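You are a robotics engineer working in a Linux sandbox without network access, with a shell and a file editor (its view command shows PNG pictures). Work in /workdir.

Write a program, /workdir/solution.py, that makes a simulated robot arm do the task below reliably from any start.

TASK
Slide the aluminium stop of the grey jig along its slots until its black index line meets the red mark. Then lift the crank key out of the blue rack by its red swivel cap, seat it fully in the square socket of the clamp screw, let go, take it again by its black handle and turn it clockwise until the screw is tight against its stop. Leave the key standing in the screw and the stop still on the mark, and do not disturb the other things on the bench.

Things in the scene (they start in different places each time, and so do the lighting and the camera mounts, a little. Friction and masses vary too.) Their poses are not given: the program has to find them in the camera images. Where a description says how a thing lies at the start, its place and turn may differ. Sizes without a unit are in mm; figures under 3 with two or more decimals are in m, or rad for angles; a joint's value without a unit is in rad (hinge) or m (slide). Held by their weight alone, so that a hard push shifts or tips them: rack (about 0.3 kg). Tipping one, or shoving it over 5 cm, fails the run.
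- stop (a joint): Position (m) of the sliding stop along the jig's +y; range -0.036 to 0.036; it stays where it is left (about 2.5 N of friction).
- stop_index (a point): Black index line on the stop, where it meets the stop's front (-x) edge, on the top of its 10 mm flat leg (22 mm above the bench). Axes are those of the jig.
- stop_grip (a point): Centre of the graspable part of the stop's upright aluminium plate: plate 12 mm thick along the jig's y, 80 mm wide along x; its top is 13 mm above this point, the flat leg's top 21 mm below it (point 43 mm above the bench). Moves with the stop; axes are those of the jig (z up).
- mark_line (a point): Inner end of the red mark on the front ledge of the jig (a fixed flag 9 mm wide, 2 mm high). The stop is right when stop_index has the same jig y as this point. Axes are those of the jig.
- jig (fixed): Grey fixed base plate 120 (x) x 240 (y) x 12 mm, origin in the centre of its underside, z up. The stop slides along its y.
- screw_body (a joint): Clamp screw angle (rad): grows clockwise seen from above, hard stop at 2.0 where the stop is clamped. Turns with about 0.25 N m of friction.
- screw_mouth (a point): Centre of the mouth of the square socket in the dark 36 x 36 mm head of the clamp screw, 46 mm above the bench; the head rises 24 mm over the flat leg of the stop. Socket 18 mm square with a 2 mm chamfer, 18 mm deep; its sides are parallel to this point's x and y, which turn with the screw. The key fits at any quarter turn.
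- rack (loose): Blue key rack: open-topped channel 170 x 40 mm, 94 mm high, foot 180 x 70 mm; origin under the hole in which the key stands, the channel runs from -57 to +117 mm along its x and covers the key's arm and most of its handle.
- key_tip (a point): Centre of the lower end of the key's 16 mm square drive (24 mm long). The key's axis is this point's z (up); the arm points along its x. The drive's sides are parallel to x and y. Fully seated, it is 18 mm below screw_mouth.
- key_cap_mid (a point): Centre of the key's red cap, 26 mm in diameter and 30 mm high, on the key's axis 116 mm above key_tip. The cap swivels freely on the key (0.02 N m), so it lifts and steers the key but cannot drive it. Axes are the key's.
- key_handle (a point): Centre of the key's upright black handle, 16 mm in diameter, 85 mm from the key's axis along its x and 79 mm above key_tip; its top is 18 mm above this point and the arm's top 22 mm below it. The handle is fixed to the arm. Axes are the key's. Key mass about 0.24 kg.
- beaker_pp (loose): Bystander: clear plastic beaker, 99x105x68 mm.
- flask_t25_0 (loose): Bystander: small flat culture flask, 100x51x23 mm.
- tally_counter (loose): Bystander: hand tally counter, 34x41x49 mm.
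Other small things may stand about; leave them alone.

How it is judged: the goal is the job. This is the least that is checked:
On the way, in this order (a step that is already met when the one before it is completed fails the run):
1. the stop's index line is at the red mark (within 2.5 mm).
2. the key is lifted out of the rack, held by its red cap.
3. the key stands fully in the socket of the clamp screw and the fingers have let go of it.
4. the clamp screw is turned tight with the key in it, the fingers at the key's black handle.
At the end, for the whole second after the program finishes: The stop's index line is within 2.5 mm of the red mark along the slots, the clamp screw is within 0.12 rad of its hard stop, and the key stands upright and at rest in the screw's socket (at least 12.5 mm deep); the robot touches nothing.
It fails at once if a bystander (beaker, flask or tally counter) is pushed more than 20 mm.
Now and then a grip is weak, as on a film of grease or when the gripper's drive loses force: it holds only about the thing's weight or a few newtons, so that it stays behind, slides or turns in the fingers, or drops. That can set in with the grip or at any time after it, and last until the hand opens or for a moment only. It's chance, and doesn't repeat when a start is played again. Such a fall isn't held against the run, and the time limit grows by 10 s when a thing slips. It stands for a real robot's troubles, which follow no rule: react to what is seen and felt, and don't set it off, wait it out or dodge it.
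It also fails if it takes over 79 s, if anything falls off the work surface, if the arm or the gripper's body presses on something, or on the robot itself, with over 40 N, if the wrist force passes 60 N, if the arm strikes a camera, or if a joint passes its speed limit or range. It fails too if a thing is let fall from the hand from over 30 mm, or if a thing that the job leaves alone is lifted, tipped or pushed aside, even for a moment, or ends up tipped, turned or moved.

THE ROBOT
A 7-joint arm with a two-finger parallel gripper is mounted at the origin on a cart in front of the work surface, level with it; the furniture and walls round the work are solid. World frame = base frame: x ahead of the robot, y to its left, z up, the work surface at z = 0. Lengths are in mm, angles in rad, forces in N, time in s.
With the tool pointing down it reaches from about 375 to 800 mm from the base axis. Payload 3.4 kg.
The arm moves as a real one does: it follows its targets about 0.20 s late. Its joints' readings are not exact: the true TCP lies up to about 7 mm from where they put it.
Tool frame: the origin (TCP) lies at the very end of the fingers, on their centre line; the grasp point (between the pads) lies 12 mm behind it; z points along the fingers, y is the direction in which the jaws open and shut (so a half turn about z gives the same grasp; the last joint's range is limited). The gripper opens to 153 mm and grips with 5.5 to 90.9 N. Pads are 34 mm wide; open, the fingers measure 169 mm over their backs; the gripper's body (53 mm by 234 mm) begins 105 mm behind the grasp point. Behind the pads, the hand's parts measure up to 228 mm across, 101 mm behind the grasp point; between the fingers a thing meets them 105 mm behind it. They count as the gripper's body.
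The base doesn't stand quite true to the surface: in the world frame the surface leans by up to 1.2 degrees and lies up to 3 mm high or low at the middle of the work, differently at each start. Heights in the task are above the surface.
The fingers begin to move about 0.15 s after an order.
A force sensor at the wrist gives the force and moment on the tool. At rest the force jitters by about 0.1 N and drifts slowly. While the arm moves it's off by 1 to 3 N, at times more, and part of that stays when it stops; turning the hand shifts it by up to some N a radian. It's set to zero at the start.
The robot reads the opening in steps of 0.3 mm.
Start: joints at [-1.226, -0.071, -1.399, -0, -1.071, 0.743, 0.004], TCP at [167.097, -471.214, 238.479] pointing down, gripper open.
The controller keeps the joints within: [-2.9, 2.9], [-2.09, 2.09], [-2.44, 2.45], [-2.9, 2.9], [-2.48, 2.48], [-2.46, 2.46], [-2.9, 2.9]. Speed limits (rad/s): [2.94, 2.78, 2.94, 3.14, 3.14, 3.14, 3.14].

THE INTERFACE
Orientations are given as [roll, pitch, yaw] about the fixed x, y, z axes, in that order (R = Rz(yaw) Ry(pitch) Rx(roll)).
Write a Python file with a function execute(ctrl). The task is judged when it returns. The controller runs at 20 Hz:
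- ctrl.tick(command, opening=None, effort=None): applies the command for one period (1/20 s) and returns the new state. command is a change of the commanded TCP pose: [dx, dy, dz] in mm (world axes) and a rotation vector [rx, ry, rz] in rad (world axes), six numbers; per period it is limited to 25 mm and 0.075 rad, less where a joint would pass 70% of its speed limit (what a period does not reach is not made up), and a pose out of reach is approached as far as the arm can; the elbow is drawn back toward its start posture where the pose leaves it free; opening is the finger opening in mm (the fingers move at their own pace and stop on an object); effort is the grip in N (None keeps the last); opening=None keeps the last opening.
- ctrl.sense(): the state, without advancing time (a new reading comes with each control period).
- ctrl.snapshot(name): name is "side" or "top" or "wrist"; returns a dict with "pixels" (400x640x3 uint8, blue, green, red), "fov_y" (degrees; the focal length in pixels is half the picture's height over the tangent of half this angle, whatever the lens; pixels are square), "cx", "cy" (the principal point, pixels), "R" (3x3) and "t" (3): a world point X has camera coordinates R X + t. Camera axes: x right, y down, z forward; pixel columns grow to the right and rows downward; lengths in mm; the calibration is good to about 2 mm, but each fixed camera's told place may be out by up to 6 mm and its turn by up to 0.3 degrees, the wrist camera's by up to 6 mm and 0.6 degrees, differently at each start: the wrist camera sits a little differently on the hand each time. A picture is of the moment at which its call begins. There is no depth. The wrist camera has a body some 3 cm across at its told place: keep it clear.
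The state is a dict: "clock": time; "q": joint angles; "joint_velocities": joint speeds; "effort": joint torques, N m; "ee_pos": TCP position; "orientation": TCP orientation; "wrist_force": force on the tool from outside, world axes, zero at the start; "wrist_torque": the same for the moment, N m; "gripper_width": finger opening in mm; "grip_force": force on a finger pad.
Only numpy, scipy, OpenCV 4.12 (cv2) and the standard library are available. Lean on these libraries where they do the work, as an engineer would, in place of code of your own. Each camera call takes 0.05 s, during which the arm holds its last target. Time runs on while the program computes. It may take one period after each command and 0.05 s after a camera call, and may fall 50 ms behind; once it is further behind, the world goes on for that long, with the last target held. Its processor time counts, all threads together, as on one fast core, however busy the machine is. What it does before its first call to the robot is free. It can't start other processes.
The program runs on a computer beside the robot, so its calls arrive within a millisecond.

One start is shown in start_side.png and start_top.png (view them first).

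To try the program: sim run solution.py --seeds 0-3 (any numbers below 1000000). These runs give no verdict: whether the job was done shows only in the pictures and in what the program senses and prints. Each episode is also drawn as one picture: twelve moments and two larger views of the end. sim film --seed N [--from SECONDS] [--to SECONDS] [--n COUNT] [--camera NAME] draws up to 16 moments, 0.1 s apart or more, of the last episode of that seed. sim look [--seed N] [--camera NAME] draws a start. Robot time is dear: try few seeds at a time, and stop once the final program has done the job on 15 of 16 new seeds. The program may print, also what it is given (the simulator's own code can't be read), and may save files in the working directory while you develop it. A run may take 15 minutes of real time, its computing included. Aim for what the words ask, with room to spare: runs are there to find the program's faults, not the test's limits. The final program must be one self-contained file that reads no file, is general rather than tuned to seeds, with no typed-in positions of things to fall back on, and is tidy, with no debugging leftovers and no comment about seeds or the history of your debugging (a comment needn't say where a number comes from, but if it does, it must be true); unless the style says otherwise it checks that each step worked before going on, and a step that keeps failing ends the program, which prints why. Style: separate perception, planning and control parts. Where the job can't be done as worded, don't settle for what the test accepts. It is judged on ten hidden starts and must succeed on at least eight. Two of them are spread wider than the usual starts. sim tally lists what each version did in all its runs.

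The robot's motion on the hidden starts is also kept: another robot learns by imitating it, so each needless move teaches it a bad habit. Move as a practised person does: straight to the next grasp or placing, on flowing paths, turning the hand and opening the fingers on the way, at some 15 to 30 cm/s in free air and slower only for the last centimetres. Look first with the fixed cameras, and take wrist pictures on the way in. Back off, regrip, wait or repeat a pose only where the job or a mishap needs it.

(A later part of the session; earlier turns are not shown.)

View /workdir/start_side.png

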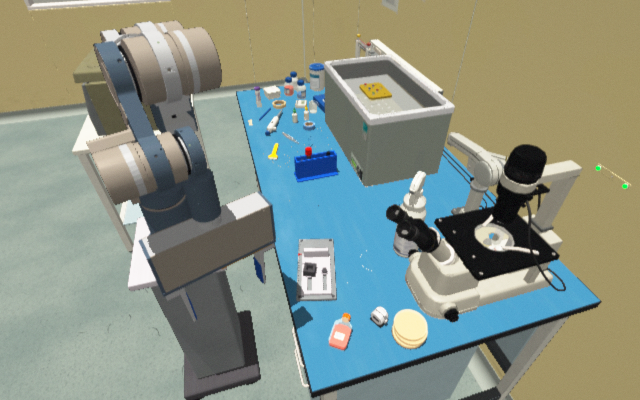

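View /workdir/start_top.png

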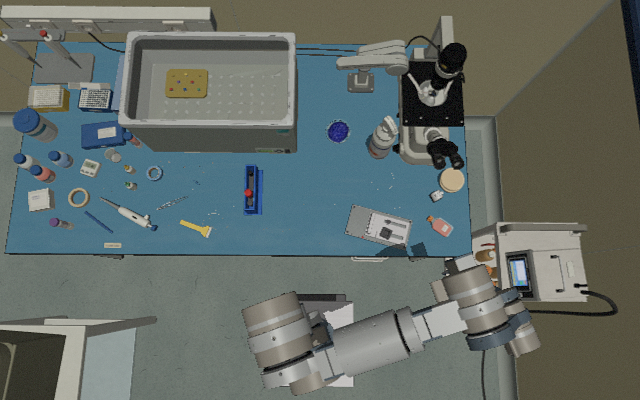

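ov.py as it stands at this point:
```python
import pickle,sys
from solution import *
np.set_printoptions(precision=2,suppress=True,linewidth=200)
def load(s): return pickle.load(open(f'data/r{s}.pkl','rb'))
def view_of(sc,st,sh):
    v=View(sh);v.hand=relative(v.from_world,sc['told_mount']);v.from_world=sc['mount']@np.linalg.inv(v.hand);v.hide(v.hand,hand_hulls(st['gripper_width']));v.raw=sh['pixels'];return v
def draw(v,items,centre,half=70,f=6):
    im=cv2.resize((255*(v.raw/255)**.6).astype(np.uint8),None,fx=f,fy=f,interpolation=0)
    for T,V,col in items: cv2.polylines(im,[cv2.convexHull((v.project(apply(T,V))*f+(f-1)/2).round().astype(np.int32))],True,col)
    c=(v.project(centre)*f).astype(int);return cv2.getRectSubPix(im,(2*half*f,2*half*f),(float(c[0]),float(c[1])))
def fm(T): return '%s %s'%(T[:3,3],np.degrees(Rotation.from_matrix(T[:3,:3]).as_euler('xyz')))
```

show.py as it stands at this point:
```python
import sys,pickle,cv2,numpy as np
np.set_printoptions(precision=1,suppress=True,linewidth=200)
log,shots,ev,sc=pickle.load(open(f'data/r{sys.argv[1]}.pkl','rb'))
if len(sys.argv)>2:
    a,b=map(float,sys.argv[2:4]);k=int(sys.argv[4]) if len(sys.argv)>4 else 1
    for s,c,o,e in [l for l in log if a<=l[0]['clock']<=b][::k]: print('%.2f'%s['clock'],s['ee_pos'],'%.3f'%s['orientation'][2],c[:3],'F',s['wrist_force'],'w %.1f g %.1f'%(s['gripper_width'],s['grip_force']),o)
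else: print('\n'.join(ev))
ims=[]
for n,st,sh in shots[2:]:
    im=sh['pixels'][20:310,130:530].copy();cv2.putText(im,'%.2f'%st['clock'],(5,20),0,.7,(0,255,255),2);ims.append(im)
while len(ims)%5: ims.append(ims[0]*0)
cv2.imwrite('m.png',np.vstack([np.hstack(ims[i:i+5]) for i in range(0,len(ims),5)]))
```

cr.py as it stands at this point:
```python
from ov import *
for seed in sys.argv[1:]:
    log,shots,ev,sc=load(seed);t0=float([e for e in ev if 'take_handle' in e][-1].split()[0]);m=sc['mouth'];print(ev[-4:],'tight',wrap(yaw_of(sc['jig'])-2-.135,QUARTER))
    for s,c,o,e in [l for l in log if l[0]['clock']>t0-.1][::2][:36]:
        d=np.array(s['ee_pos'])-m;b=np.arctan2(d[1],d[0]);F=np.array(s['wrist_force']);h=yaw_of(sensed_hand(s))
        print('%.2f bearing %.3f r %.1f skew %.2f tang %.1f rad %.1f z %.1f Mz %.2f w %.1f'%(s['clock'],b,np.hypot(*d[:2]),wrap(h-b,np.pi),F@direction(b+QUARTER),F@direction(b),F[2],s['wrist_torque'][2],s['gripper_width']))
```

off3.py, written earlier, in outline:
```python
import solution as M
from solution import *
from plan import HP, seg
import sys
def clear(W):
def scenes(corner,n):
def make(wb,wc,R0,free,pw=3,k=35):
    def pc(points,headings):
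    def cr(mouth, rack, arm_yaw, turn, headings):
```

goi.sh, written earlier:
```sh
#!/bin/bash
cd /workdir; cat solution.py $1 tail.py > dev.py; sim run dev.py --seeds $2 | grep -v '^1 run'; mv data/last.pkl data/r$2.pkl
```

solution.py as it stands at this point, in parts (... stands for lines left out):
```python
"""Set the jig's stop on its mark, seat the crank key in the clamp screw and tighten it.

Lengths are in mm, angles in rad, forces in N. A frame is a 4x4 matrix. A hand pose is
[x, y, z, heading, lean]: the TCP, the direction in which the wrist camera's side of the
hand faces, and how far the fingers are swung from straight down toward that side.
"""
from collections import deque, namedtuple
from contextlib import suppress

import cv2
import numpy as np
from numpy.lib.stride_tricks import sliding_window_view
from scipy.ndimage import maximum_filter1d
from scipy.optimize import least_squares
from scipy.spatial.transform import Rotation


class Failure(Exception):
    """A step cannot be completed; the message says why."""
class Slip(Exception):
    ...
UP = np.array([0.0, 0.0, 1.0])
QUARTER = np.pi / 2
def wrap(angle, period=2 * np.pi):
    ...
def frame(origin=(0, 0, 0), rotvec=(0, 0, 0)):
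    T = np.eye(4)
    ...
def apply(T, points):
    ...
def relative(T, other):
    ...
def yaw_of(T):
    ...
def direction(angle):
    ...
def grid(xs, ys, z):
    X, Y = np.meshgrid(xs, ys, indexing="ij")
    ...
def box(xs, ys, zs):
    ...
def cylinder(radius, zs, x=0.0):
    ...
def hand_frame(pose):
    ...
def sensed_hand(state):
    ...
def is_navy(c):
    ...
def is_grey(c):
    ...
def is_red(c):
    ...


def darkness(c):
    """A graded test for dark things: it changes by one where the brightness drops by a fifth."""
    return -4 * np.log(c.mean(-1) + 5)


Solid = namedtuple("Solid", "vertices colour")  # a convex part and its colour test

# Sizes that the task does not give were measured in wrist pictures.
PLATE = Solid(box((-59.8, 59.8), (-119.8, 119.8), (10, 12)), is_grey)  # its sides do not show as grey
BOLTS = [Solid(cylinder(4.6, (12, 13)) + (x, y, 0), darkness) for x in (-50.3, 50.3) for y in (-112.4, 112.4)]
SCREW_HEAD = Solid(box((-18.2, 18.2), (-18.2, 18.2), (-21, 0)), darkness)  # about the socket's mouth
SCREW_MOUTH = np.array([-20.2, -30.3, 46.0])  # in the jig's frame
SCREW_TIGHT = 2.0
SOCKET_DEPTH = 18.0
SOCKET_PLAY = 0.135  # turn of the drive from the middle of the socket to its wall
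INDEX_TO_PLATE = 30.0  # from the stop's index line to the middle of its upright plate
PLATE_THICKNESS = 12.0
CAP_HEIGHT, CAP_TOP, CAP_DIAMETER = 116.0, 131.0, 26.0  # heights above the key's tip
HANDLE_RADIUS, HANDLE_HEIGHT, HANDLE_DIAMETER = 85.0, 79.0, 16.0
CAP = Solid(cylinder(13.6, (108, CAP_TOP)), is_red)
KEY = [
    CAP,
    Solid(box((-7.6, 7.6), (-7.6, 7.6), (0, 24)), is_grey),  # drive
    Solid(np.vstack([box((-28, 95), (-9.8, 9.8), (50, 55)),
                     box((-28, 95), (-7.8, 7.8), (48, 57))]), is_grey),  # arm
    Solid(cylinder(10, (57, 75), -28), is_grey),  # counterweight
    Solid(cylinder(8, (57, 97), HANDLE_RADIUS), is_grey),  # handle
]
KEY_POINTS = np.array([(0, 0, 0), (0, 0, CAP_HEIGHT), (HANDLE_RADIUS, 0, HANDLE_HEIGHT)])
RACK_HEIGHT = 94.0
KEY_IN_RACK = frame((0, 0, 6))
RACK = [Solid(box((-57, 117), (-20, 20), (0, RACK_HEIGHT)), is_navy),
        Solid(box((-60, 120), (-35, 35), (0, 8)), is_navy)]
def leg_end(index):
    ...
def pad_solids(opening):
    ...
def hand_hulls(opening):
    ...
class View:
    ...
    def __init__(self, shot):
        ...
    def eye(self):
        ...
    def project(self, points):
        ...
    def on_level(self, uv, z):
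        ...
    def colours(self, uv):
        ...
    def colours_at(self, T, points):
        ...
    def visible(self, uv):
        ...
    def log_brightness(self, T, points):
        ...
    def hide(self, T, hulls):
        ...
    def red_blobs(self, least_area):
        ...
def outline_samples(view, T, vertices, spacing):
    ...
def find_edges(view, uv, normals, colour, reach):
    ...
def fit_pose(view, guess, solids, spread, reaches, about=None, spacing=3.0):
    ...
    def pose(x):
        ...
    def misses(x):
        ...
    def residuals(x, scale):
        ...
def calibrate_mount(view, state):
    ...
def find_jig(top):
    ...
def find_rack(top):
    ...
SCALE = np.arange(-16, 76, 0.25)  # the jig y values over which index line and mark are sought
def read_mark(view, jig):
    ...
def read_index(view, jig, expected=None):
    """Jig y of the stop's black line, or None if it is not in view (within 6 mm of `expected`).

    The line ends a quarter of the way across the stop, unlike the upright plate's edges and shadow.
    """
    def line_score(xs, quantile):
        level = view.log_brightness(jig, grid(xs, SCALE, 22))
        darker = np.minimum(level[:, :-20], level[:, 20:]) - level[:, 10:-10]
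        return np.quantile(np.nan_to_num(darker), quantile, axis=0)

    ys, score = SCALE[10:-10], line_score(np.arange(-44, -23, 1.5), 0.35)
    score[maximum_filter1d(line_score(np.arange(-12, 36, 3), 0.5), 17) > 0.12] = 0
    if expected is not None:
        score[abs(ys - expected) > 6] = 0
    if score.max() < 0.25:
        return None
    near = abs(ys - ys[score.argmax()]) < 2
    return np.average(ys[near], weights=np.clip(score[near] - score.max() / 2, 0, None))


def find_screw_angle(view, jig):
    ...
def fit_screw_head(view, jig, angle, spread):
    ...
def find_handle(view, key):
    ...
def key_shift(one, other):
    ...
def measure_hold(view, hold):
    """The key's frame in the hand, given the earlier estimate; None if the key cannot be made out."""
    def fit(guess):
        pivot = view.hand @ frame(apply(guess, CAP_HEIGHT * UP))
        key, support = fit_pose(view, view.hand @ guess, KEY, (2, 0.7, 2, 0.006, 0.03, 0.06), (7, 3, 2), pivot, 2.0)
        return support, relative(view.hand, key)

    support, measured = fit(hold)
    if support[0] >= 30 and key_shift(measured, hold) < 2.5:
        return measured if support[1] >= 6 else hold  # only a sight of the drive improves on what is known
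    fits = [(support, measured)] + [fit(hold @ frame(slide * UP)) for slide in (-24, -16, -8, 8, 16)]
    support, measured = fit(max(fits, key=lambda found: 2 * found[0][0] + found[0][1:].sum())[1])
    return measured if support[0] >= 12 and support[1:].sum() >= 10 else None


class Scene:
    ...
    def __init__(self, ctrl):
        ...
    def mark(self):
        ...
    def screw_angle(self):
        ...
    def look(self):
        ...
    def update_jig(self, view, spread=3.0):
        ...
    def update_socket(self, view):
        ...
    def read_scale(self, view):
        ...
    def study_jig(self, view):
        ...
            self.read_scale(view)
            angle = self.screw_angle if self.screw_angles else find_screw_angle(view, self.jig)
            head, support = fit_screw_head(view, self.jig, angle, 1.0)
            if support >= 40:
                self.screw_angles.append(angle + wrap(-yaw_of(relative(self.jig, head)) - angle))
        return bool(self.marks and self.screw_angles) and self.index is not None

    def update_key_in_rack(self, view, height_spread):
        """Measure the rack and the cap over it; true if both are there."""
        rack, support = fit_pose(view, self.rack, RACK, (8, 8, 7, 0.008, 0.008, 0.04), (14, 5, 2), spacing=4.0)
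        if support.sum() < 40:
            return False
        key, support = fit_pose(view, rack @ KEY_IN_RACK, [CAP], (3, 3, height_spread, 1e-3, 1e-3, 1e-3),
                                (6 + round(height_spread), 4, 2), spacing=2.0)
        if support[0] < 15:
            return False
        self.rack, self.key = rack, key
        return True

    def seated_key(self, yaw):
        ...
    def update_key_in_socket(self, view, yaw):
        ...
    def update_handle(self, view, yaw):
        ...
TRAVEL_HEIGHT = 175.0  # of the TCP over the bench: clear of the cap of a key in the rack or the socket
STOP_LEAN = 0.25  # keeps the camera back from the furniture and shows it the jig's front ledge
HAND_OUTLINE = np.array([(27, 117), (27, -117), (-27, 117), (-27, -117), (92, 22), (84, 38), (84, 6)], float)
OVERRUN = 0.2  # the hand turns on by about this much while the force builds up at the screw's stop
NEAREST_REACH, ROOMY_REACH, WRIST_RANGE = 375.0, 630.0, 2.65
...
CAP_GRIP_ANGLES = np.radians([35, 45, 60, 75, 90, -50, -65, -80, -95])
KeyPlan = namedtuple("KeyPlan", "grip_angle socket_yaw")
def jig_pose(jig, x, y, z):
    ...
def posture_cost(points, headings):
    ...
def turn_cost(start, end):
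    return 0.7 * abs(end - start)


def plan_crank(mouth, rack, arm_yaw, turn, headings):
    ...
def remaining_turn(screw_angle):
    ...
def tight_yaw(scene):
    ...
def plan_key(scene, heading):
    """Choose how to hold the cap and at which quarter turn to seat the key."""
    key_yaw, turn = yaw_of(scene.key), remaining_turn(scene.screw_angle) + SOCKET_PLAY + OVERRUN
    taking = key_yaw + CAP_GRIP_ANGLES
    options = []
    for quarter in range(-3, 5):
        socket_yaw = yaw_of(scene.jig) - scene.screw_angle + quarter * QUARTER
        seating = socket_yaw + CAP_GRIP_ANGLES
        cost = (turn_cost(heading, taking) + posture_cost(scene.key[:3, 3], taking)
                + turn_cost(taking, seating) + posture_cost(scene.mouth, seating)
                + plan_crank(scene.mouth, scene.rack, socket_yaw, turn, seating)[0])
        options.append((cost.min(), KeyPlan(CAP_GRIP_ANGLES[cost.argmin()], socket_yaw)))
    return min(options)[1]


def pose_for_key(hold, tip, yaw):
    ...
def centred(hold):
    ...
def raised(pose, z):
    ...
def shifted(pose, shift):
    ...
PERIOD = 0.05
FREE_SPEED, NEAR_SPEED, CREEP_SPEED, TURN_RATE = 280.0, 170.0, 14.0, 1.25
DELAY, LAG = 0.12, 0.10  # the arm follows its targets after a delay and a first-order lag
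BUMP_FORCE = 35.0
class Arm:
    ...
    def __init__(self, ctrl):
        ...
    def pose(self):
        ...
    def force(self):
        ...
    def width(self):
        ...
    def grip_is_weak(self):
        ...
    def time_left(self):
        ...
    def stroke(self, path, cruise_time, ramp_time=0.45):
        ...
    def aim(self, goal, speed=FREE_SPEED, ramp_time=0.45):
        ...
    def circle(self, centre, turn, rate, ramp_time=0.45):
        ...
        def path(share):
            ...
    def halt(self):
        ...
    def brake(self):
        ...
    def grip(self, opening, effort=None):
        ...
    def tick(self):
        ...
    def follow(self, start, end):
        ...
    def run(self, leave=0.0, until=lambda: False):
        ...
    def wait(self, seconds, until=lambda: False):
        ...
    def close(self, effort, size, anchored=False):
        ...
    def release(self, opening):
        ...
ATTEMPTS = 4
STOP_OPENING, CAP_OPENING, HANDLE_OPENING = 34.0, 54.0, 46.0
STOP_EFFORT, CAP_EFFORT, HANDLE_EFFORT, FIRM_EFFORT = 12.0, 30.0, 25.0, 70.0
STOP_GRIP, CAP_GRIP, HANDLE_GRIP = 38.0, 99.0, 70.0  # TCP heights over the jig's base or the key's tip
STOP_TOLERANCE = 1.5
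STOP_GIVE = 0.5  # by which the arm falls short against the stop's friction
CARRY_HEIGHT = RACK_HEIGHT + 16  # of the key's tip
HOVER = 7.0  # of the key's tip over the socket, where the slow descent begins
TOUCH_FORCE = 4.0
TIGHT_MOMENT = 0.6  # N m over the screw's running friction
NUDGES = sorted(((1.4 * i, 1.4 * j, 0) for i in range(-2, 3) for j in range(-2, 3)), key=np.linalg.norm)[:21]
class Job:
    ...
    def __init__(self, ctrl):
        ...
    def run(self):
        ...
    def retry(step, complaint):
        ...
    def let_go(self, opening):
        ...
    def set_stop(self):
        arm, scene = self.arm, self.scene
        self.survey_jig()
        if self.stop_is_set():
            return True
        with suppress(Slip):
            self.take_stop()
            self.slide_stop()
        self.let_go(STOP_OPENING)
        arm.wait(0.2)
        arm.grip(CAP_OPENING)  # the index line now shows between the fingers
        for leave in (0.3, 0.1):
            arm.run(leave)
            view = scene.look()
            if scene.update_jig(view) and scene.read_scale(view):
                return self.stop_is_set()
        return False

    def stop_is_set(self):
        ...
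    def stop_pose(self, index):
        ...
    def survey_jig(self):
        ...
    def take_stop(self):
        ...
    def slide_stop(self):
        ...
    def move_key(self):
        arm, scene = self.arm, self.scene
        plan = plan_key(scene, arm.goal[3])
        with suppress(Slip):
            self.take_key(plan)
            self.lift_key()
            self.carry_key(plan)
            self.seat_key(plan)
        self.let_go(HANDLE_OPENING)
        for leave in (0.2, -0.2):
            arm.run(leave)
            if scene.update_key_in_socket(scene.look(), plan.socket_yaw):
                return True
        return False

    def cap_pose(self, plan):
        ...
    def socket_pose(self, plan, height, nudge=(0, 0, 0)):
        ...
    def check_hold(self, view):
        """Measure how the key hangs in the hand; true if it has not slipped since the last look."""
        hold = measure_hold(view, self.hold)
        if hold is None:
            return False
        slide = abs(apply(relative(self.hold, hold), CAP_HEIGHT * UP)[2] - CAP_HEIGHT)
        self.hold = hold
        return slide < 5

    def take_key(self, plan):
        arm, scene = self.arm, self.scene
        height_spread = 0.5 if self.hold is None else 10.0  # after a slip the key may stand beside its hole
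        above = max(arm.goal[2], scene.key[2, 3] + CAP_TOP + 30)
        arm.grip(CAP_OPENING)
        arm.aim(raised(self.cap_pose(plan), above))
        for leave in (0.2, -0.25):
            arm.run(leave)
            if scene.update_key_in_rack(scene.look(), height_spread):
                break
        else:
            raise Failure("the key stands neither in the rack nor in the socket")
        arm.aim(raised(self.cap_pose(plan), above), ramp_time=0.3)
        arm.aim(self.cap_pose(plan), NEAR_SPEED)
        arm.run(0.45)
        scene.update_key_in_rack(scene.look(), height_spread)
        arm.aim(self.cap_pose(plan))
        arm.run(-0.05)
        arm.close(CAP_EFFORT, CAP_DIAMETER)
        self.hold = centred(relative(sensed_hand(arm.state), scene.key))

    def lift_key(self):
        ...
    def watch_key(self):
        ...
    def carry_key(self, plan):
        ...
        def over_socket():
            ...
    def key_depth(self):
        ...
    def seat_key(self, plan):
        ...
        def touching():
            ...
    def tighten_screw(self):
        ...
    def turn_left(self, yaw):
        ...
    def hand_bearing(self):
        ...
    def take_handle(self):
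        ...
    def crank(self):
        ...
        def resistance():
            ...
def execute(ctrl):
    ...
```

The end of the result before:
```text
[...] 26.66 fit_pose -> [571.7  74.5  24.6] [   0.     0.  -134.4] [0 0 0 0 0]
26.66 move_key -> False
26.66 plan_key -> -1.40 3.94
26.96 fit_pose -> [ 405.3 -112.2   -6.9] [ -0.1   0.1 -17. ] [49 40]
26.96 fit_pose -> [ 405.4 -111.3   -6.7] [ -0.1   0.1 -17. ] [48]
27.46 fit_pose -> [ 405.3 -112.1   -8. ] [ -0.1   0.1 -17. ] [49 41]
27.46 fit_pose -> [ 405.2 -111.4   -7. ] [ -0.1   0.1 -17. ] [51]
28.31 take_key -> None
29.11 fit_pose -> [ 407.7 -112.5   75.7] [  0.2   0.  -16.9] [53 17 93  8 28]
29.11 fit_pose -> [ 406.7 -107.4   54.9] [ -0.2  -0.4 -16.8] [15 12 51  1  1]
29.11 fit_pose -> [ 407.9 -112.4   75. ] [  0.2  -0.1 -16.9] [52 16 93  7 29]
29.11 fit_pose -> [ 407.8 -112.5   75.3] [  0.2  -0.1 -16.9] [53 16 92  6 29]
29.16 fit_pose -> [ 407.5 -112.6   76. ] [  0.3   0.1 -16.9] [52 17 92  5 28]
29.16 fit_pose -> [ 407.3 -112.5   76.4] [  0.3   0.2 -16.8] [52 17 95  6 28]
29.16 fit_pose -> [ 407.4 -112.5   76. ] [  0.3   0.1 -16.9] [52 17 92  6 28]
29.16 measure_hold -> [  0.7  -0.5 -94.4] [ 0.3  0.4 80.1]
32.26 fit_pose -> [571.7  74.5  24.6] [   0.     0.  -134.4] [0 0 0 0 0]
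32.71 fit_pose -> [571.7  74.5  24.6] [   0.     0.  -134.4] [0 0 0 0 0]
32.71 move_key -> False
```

```bash
cd /workdir && python - <<'E'
from ov import *
log,*_=load(11)
print([(round(s['clock'],2),np.round(s['wrist_force']).tolist()) for s,*_ in log if np.linalg.norm(s['wrist_force'])>11])
E
python show.py 11 17 20 2
```

```text
[(5.54, [-7.0, 0.0, 10.0]), (5.59, [-8.0, -1.0, 11.0]), (5.64, [-6.0, -1.0, 10.0]), (5.69, [-6.0, -3.0, 9.0]), (5.74, [-6.0, -3.0, 10.0]), (5.79, [-7.0, -3.0, 10.0]), (5.84, [-6.0, -2.0, 10.0]), (5.89, [-6.0, -2.0, 10.0]), (5.94, [-5.0, -2.0, 10.0]), (5.99, [-6.0, -1.0, 9.0]), (6.04, [-6.0, -2.0, 9.0]), (6.09, [-6.0, -1.0, 10.0]), (6.14, [-5.0, -1.0, 10.0]), (6.19, [-6.0, -1.0, 10.0]), (6.24, [-5.0, -1.0, 10.0]), (6.29, [-6.0, -1.0, 10.0]), (6.34, [-5.0, -1.0, 10.0]), (6.39, [-6.0, -1.0, 10.0]), (6.44, [-6.0, -1.0, 10.0]), (11.74, [3.0, -1.0, 18.0]), (19.35, [-1.0, 0.0, 20.0]), (19.4, [-3.0, 1.0, 25.0]), (19.45, [-3.0, 1.0, 24.0]), (19.5, [-3.0, 1.0, 20.0]), (19.55, [-3.0, 1.0, 15.0]), (25.41, [-2.0, 0.0, 25.0]), (25.46, [-3.0, 1.0, 25.0]), (25.51, [-4.0, 1.0, 24.0]), (25.56, [-4.0, 1.0, 21.0]), (25.61, [-4.0, 1.0, 15.0]), (31.46, [-2.0, 1.0, 27.0]), (31.51, [-4.0, 1.0, 25.0]), (31.56, [-4.0, 1.0, 25.0]), (31.61, [-4.0, 1.0, 22.0]), (31.66, [-4.0, 1.0, 16.0])]
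17.15 [ 411.4 -112.2  193.3] 1.450 [0.  0.  1.5] F [ 0.7 -0.8 -0.7] w 25.3 g 30.0 0
17.25 [ 409.8 -111.8  196.7] 1.450 [-0.  -0.  -1.7] F [-0.3 -0.4 -2.1] w 25.3 g 30.0 0
17.35 [ 408.1 -111.4  196.5] 1.450 [-0.  -0.  -4.7] F [ 0.1 -0.2 -2.2] w 25.3 g 30.0 0
17.45 [ 407.4 -111.2  193.5] 1.450 [-0.  -0.  -7.2] F [-0.7 -0.6 -1.2] w 25.3 g 30.0 0
17.55 [ 408.1 -111.3  185.3] 1.450 [-0.  -0.  -7.9] F [ 0.8  0.  -1.5] w 25.3 g 30.0 0
17.65 [ 407.6 -111.2  172.1] 1.450 [-0.  -0.  -7.9] F [ 0.1 -0.5 -2.1] w 25.3 g 30.0 0
17.75 [ 406.9 -111.   156.6] 1.450 [-0.  -0.  -7.2] F [ 0.7 -0.9 -1. ] w 25.3 g 30.0 0
17.85 [ 406.6 -110.9  141.3] 1.450 [-0.  -0.  -4.7] F [-0.6 -0.6 -2. ] w 25.3 g 30.0 0
17.95 [ 406.4 -110.9  128.1] 1.450 [-0.  -0.  -1.7] F [-0.9  0.2 -2.3] w 25.3 g 30.0 0
18.05 [ 406.2 -110.9  118.9] 1.450 [-0.  -0.  -0.2] F [-0.6 -0.4 -3.1] w 25.3 g 30.0 0
18.15 [ 406.8 -111.1  114.8] 1.449 [0. 0. 0.] F [-0.6 -0.6 -2.9] w 25.3 g 30.0 0
18.25 [ 407.9 -111.4  114. ] 1.449 [ 0.1 -0.  -0.9] F [ 0.1 -0.  -2.4] w 25.3 g 30.0 0
18.35 [ 408.3 -111.5  113.6] 1.449 [ 0.  -0.  -1.1] F [-1.2  0.  -1.6] w 25.3 g 30.0 0
18.45 [ 408.6 -111.6  111.9] 1.449 [-0.  -0.  -1.1] F [-1.5  0.2 -2.6] w 25.3 g 30.0 0
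18.55 [ 408.4 -111.6  109.4] 1.449 [-0.  -0.  -1.1] F [-0.5 -0.1 -2.1] w 25.3 g 30.0 0
18.65 [ 408.2 -111.5  106.9] 1.449 [-0. -0. -1.] F [-0.2 -0.1 -2.2] w 25.3 g 30.0 0
18.75 [ 408.1 -111.5  104.7] 1.449 [ 0. -0. -1.] F [-0.1  0.3 -1.7] w 25.3 g 30.0 0
18.85 [ 408.  -111.5  102.7] 1.449 [ 0. -0. -1.] F [-0.1  0.1 -1.8] w 25.3 g 30.0 0
18.95 [ 408.  -111.5  100.8] 1.449 [ 0. -0. -1.] F [-0.3 -0.1 -2. ] w 25.3 g 30.0 0
19.05 [ 408.  -111.5   98.8] 1.449 [ 0. -0. -1.] F [-0.1 -0.1 -2.1] w 25.3 g 30.0 0
19.15 [ 408.  -111.4   96.8] 1.449 [ 0. -0. -1.] F [-0.2  0.5 -2.1] w 25.3 g 30.0 0
19.25 [ 408.  -111.6   94.8] 1.449 [ 0. -0. -1.] F [-0.1  0.1 -2. ] w 25.3 g 30.0 0
19.35 [ 408.1 -111.7   93. ] 1.449 [ 0.  0. -1.] F [-1.3  0.2 20. ] w 25.3 g 30.0 0
19.45 [ 408.9 -112.    92.9] 1.449 [-0.1  0.  -0.1] F [-3.3  1.1 23.9] w 25.3 g 30.0 46.0
19.55 [ 409.  -112.1   93.1] 1.449 [-0.1  0.  -0.2] F [-3.2  0.8 15.2] w 25.3 g 30.0 46.0
19.65 [ 408.9 -112.1   92.8] 1.449 [-0.1  0.   0.2] F [ 0.5 -0.2  0.6] w 38.9 g 0.0 46.0
19.75 [ 408.3 -111.9   92.4] 1.449 [-0.1  0.   2.9] F [ 0.1 -0.3 -0.1] w 45.2 g 0.0 46.0
19.85 [ 407.2 -111.6   93. ] 1.450 [0.  0.  7.8] F [-0.  -0.5 -1.2] w 45.8 g 0.0 46.0
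19.95 [ 405.3 -111.1   98.9] 1.450 [ 0.   0.  11.7] F [-0.4 -0.1 -1.7] w 46.1 g 0.0 46.0
```

```bash
cd /workdir && python - <<'E'
s=open('solution.py').read()
def rep(a,b):
    global s
    assert s.count(a)==1,a
    s=s.replace(a,b)
rep('''    def update_key_in_rack(self, view, height_spread):
        """Measure the rack and the cap over it; true if both are there."""
''','''    def update_key_in_rack(self, view, disturbed):
        """Measure the rack and the cap over it; true if both are there.

        A key that has been disturbed may stand higher, beside its hole.
        """
        def fit_cap(height_spread):
            return fit_pose(view, home, [CAP], (3, 3, height_spread, 1e-3, 1e-3, 1e-3),
                            (6 + round(height_spread), 4, 2), spacing=2.0)

''')
rep('''        key, support = fit_pose(view, rack @ KEY_IN_RACK, [CAP], (3, 3, height_spread, 1e-3, 1e-3, 1e-3),
                                (6 + round(height_spread), 4, 2), spacing=2.0)
''','''        home = rack @ KEY_IN_RACK
        perched = disturbed and relative(home, fit_cap(10.0)[0])[2, 3] > 8
        key, support = fit_cap(10.0 if perched else 0.5)
''')
rep('''        with suppress(Slip):
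            self.take_key(plan)
            self.lift_key()
            self.carry_key(plan)
''','''        try:
            self.take_key(plan)
            self.lift_key()
        except Slip:
            arm.release(CAP_OPENING)
            return False
        with suppress(Slip):
            self.carry_key(plan)
''')
rep('''true if it has not slipped since the last look."""''','''true if it has not slid down since the last look."""''')
rep('''        slide = abs(apply(relative(self.hold, hold), CAP_HEIGHT * UP)[2] - CAP_HEIGHT)
        self.hold = hold
        return slide < 5
''','''        slide = CAP_HEIGHT - apply(relative(self.hold, hold), CAP_HEIGHT * UP)[2]
        self.hold = hold
        return slide < 8
''')
rep('''        height_spread = 0.5 if self.hold is None else 10.0  # after a slip the key may stand beside its hole
''','''        disturbed = self.hold is not None
''')
s=s.replace("scene.look(), height_spread)","scene.look(), disturbed)")
open('solution.py','w').write(s)
E
cat > inj1.py <<'E'

def inject(rec,job,note):
    tick=rec.tick;S={'n':0,'closed':False,'z':0,'gone':False}
    def t(cmd,o=None,e=None):
        z=rec.sense()['ee_pos'][2]
        if o==0 and not S['closed']: S['n']+=1;S['z']=z
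        S['closed']=o==0
        size={2:26.,4:16.}.get(S['n']) if o==0 else None
        if size==26 and z>S['z']+33: size=None
        st=tick(cmd,size+1.2 if size else o,e)
        if size and st['gripper_width']<size+2.5:
            st=dict(st);st['grip_force']=e
        return st
    rec.tick=t
E
./goi.sh inj1.py 11; python show.py 11 | grep -v 'read_' | tail -n +18; python cr.py 11 | head -1
```

```text
seed 11: ran (27.63 s, 0.08 s of it while the program computed)
  peaks (forces smoothed over 0.04 s; joint_speed as a share of its limit): {'wrist_N': 14.23, 'joint_speed': 0.42}
  printed:
    19.43 touch depth 17.0
    Done: the stop is on the mark and the screw is tight.
    index-mark -0.33  screw0 0.49 screw 2.003 (n=35) handle left 0.03
seed 11 drawn, picture: /workdir/pics/film_40_11.png
6.28 slide_stop -> None
7.13 fit_pose -> [599.8  97.4  -3.5] [ -0.5  -0.4 -16.3] [126  22   5   0   8   8]
7.13 set_stop -> True
7.13 plan_key -> -1.40 3.94
8.68 fit_pose -> [ 409.1 -116.9    1.9] [ -0.3  -0.5 -17.6] [25 68]
8.68 fit_pose -> [ 409.8 -115.8    7.7] [ -0.3  -0.5 -17.6] [29]
9.08 fit_pose -> [ 409.  -113.4   -7.1] [ -0.   -0.2 -17.1] [49 40]
9.08 fit_pose -> [ 409.  -113.8   -1.5] [ -0.   -0.2 -17.1] [50]
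9.98 take_key -> None
11.13 move_key -> False
11.13 plan_key -> -1.40 3.94
11.43 fit_pose -> [ 408.7 -113.2   -6.4] [ -0.   -0.1 -17. ] [49 40]
11.43 fit_pose -> [ 408.5 -111.7   -6.7] [ -0.   -0.1 -17. ] [46]
11.43 fit_pose -> [ 408.7 -113.5   -0.7] [ -0.   -0.1 -17. ] [47]
11.93 fit_pose -> [ 408.4 -113.    -7.8] [ -0.    0.1 -17. ] [50 41]
11.93 fit_pose -> [ 408.  -111.7   -7.3] [ -0.    0.1 -17. ] [49]
11.93 fit_pose -> [ 408.3 -113.4   -2.1] [ -0.    0.1 -17. ] [49]
12.78 take_key -> None
13.58 fit_pose -> [ 410.  -112.8   72.5] [  0.3   0.3 -17. ] [51 16 91  2 27]
13.58 measure_hold -> [ -1.3  -1.  -99.7] [ 0.3  0.6 80. ]
13.58 lift_key -> None
14.03 fit_pose -> [ 408.1 -109.    99.7] [  0.4   0.9 -12.6] [51 16 90  1 27]
14.03 measure_hold -> [ -1.3  -1.1 -99.5] [ 0.4  0.7 80.1]
17.48 fit_pose -> [568.2  71.2  95.9] [   0.1    0.4 -138.6] [52  0 36  0 28]
17.48 measure_hold -> [ -1.3  -1.1 -99.5] [ 0.4  0.7 80.1]
17.48 fit_pose -> [598.8  98.1  -8.3] [ -0.4   0.4 -15.9] [120  23   5   7   6   6]
17.48 fit_pose -> [571.1  74.8  38. ] [ -0.5   0.2 -44. ] [47]
17.78 fit_pose -> [571.3  73.5  67.3] [   0.3    0.5 -135.1] [51  0 29  0 28]
17.78 measure_hold -> [ -1.3  -1.1 -99.5] [ 0.4  0.7 80.1]
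17.78 fit_pose -> [598.9  97.7  -9. ] [ -0.4   0.6 -16.3] [129  22   4   7   6   7]
17.78 fit_pose -> [571.3  74.6  37.5] [ -0.7   0.3 -44.5] [44]
17.88 carry_key -> None
19.43 fit_pose -> [571.5  74.1  20.1] [  -0.     0.4 -134.7] [51  0 18  0 27]
19.43 measure_hold -> [ -1.3  -1.1 -99.5] [ 0.4  0.7 80.1]
19.43 touch depth 17.0
19.43 seat_key -> None
20.08 fit_pose -> [571.3  74.2  20.7] [   0.8   -0.3 -134.5] [62  0 20  5 25]
20.08 move_key -> True
22.53 take_handle -> None
25.23 crank -> True
26.28 find_handle -> 0.22
26.28 tighten_screw -> True
26.33 fit_pose -> [571.2  74.8  37.5] [  -0.3   -0.6 -131.1] [35]
['25.23 crank -> True', '26.28 find_handle -> 0.22', '26.28 tighten_screw -> True', '26.33 fit_pose -> [571.2  74.8  37.5] [  -0.3   -0.6 -131.1] [35]'] tight 0.7226763734069603
```

```bash
cd /workdir && export OMP_NUM_THREADS=1 OPENBLAS_NUM_THREADS=1; python - <<'E'
s=open('solution.py').read()
a='''                + turn_cost(taking, seating) + posture_cost(scene.mouth, seating)
                + plan_crank('''
assert a in s
s=s.replace(a,'''                + turn_cost(taking, seating) + plan_crank(''')
open('solution.py','w').write(s)
E
cat > off4.py <<'E'
from off3 import *
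pc0=M.plan_crank
def ev2(SS):
    out=[];rot=[];legs=[];sk=[]
    for S in SS:
        pl=M.plan_key(S,yaw_of(S.jig));h=yaw_of(S.key)+pl.grip_angle;hs=pl.socket_yaw+pl.grip_angle;turn=remaining_turn(S.screw_angle)+.335
        hc=M.plan_crank(S.mouth,S.rack,pl.socket_yaw,turn,hs)[1][0];sw=turn;hp=S.mouth+85*direction(pl.socket_yaw)
        W=[np.array([167,-471,238,-1.23,0]),jig_pose(S.jig,-85,45,175),jig_pose(S.jig,0,35,38),jig_pose(S.jig,0,85,38),jig_pose(S.jig,0,85,175)]+[np.r_[S.key[:2,3],z,h,0] for z in (175,105,209)]+[np.r_[S.mouth[:2],z,hs,0] for z in (209,127,175)]+[np.r_[hp[:2],z,hc,0] for z in(175,98)]
        W+=[np.r_[(S.mouth+85*direction(pl.socket_yaw-a*turn))[:2],98,hc-a*sw,0] for a in np.linspace(0,1,6)[1:]];W.append(raised(W[-1],175))
        c=np.array([clear([a+(b-a)*u for u in np.linspace(0,1,8)]) for a,b in zip(W,W[1:])])
        out.append(c.min());rot.append([abs(h-yaw_of(S.jig)),abs(hs-h),abs(hc-hs)]);sk.append(abs(wrap(hc-pl.socket_yaw,np.pi)))
    rot=np.array(rot)
    return '%.3f %.3f rot %s big %.2f skew>50 %.2f'%(np.mean(np.array(out)<0),np.mean(np.array(out)<10),rot.mean(0).round(2),np.mean(rot.max(1)>2.7),np.mean(np.array(sk)>.88))
A,B=scenes(1,150),scenes(0,300)
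for w,R in ((.7,630),(1.2,630),(1.8,630),(1.2,640),(.7,645)):
    M.turn_cost=lambda a,b:w*abs(a-b);M.ROOMY_REACH=R;print(w,R,'|',ev2(A),'|',ev2(B))
for w in (.4,.7):
    M.turn_cost=lambda a,b:w*(a-b)**2;M.ROOMY_REACH=630;print('sq',w,'|',ev2(A),'|',ev2(B))
E
python off4.py
```

```text
0.7 630 | 0.000 0.027 rot [1.26 2.44 0.52] big 0.32 skew>50 0.71 | 0.003 0.030 rot [0.98 1.94 1.03] big 0.19 skew>50 0.23
1.2 630 | 0.000 0.027 rot [1.25 2.43 0.4 ] big 0.29 skew>50 0.77 | 0.003 0.030 rot [0.95 1.8  0.86] big 0.16 skew>50 0.27
1.8 630 | 0.000 0.033 rot [1.22 2.4  0.36] big 0.28 skew>50 0.79 | 0.003 0.030 rot [0.92 1.68 0.69] big 0.13 skew>50 0.32
1.2 640 | 0.007 0.053 rot [1.19 2.42 0.43] big 0.30 skew>50 0.69 | 0.003 0.030 rot [0.9  1.66 0.81] big 0.14 skew>50 0.23
0.7 645 | 0.007 0.067 rot [1.17 2.46 0.52] big 0.33 skew>50 0.63 | 0.007 0.033 rot [0.9  1.75 1.07] big 0.16 skew>50 0.16
sq 0.4 | 0.000 0.027 rot [1.22 2.39 0.47] big 0.27 skew>50 0.77 | 0.007 0.033 rot [1.   1.76 0.94] big 0.11 skew>50 0.26
sq 0.7 | 0.000 0.033 rot [1.17 2.31 0.47] big 0.23 skew>50 0.82 | 0.007 0.033 rot [0.96 1.65 0.81] big 0.10 skew>50 0.30
```

```bash
cd /workdir && python - <<'E'
import re
s=open('solution.py').read()
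def rep(a,b):
    global s
    assert s.count(a)==1,a
    s=s.replace(a,b)
rep("return 0.7 * abs(end - start)","return 1.5 * abs(end - start)")
rep("(-24, -16, -8, 8, 16)","(-24, -16, -8, 8, 16, 24)")
open('solution.py','w').write(s)
names=set(re.findall(r'\b[A-Z][A-Z_]{2,}\b',s))|set(re.findall(r'def (\w+)',s))|{'deque','namedtuple','suppress','maximum_filter1d','Rotation'}
print([n for n in names if len(re.findall(r'\b'+n+r'\b',s))<2])
print(max(map(len,s.splitlines())))
E
grep -n "print\|seed\|open(" solution.py; sim run solution.py --seeds 100-103
```

```text
['execute', 'INTER_LINEAR', 'CC_STAT_AREA', 'INTER_NEAREST']
118
1036:        print("Stopped:", failure)
1038:        print("Done: the stop is on the mark and the screw is tight.")
seed 100: ran (23.72 s, 0.12 s of it while the program computed)
  peaks (forces smoothed over 0.04 s; joint_speed as a share of its limit): {'wrist_N': 21.1, 'joint_speed': 0.44}
  printed:
    Done: the stop is on the mark and the screw is tight.
seed 101: ran (20.37 s, 0.12 s of it while the program computed)
  peaks (forces smoothed over 0.04 s; joint_speed as a share of its limit): {'wrist_N': 11.8, 'joint_speed': 0.41}
  printed:
    Done: the stop is on the mark and the screw is tight.
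seed 102: ran (21.27 s, 0.12 s of it while the program computed)
  peaks (forces smoothed over 0.04 s; joint_speed as a share of its limit): {'wrist_N': 14.9, 'joint_speed': 0.46}
  printed:
    Done: the stop is on the mark and the screw is tight.
seed 103: ran (20.47 s, 0.12 s of it while the program computed)
  peaks (forces smoothed over 0.04 s; joint_speed as a share of its limit): {'wrist_N': 12.25, 'joint_speed': 0.41}
  printed:
    Done: the stop is on the mark and the screw is tight.
seed 100 drawn, picture: /workdir/pics/film_44_100.png
seed 101 drawn, picture: /workdir/pics/film_44_101.png
seed 102 drawn, picture: /workdir/pics/film_44_102.png
seed 103 drawn, picture: /workdir/pics/film_44_103.png
4 run
```

View /workdir/pics/film_44_100.png

```bash
cd /workdir && sim run solution.py --seeds 104-109
```

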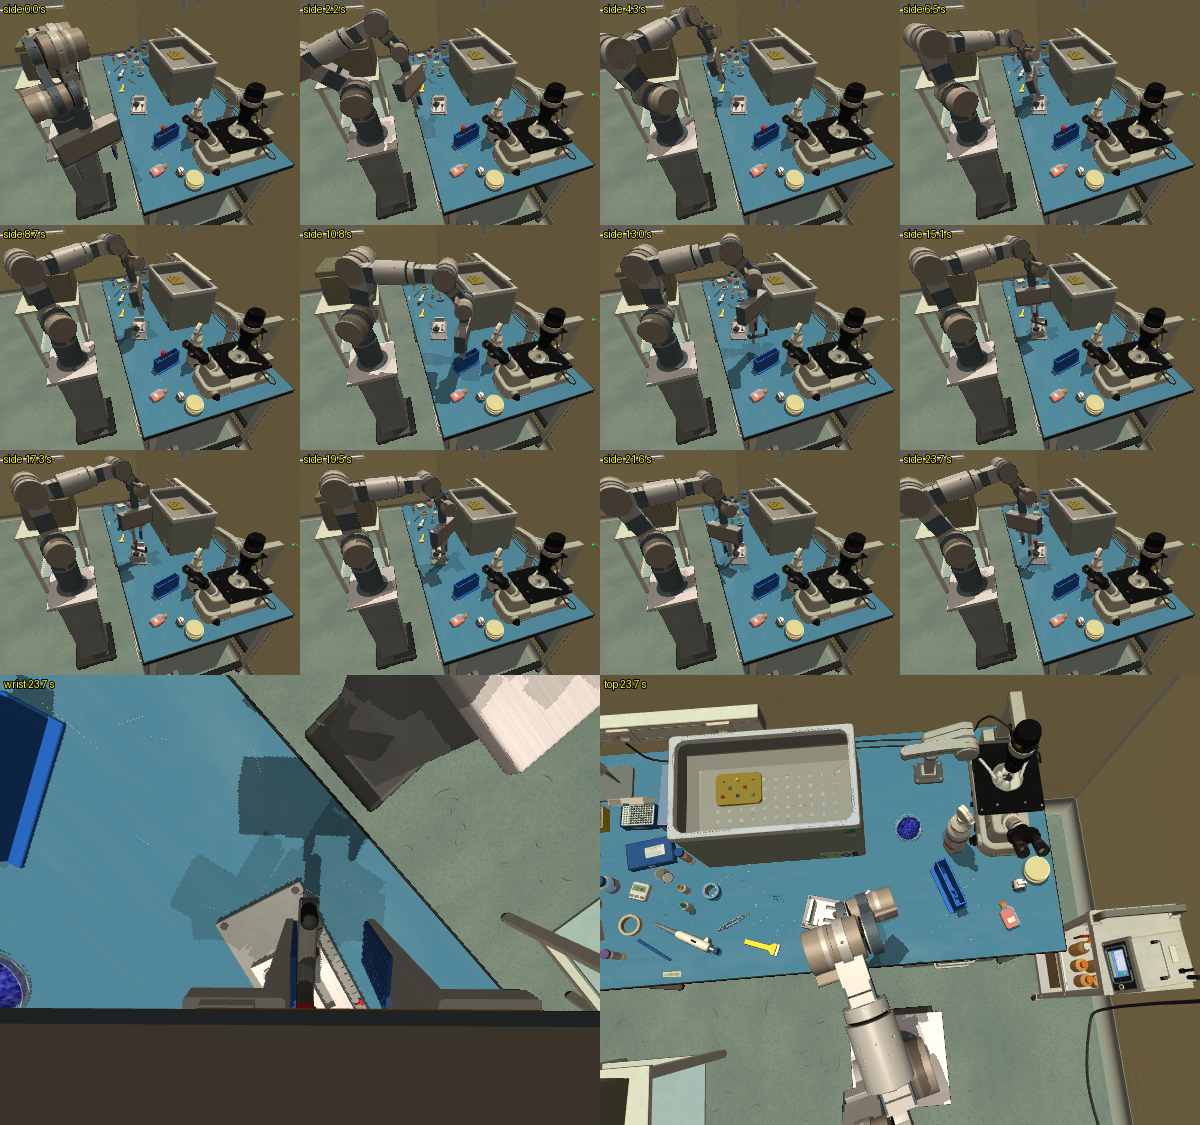

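```text
seed 104: ran (21.67 s, 0.12 s of it while the program computed)
  peaks (forces smoothed over 0.04 s; joint_speed as a share of its limit): {'wrist_N': 12.86, 'joint_speed': 0.42}
  printed:
    Done: the stop is on the mark and the screw is tight.
seed 105: ran (30.32 s, 0.22 s of it while the program computed)
  peaks (forces smoothed over 0.04 s; joint_speed as a share of its limit): {'wrist_N': 13.88, 'joint_speed': 0.36}
  printed:
    Stopped: the key keeps slipping from the fingers
seed 106: ran (19.81 s, 0.11 s of it while the program computed)
  peaks (forces smoothed over 0.04 s; joint_speed as a share of its limit): {'wrist_N': 14.76, 'joint_speed': 0.43}
  printed:
    Done: the stop is on the mark and the screw is tight.
seed 107: ran (20.92 s, 0.12 s of it while the program computed)
  peaks (forces smoothed over 0.04 s; joint_speed as a share of its limit): {'wrist_N': 11.66, 'joint_speed': 0.43}
  printed:
    Done: the stop is on the mark and the screw is tight.
seed 108: ran (30.26 s, 0.11 s of it while the program computed)
  peaks (forces smoothed over 0.04 s; joint_speed as a share of its limit): {'wrist_N': 12.58, 'joint_speed': 0.39}
  printed:
    Stopped: the key keeps slipping from the fingers
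seed 109: ran (21.12 s, 0.12 s of it while the program computed)
  peaks (forces smoothed over 0.04 s; joint_speed as a share of its limit): {'wrist_N': 11.27, 'joint_speed': 0.34}
  printed:
    Done: the stop is on the mark and the screw is tight.
seed 104 drawn, picture: /workdir/pics/film_50_104.png
seed 105 drawn, picture: /workdir/pics/film_50_105.png
seed 106 drawn, picture: /workdir/pics/film_50_106.png
seed 107 drawn, picture: /workdir/pics/film_50_107.png
seed 108 drawn, picture: /workdir/pics/film_50_108.png
seed 109 drawn, picture: /workdir/pics/film_50_109.png
6 run
```

View /workdir/pics/film_50_105.png

View /workdir/pics/film_50_108.png

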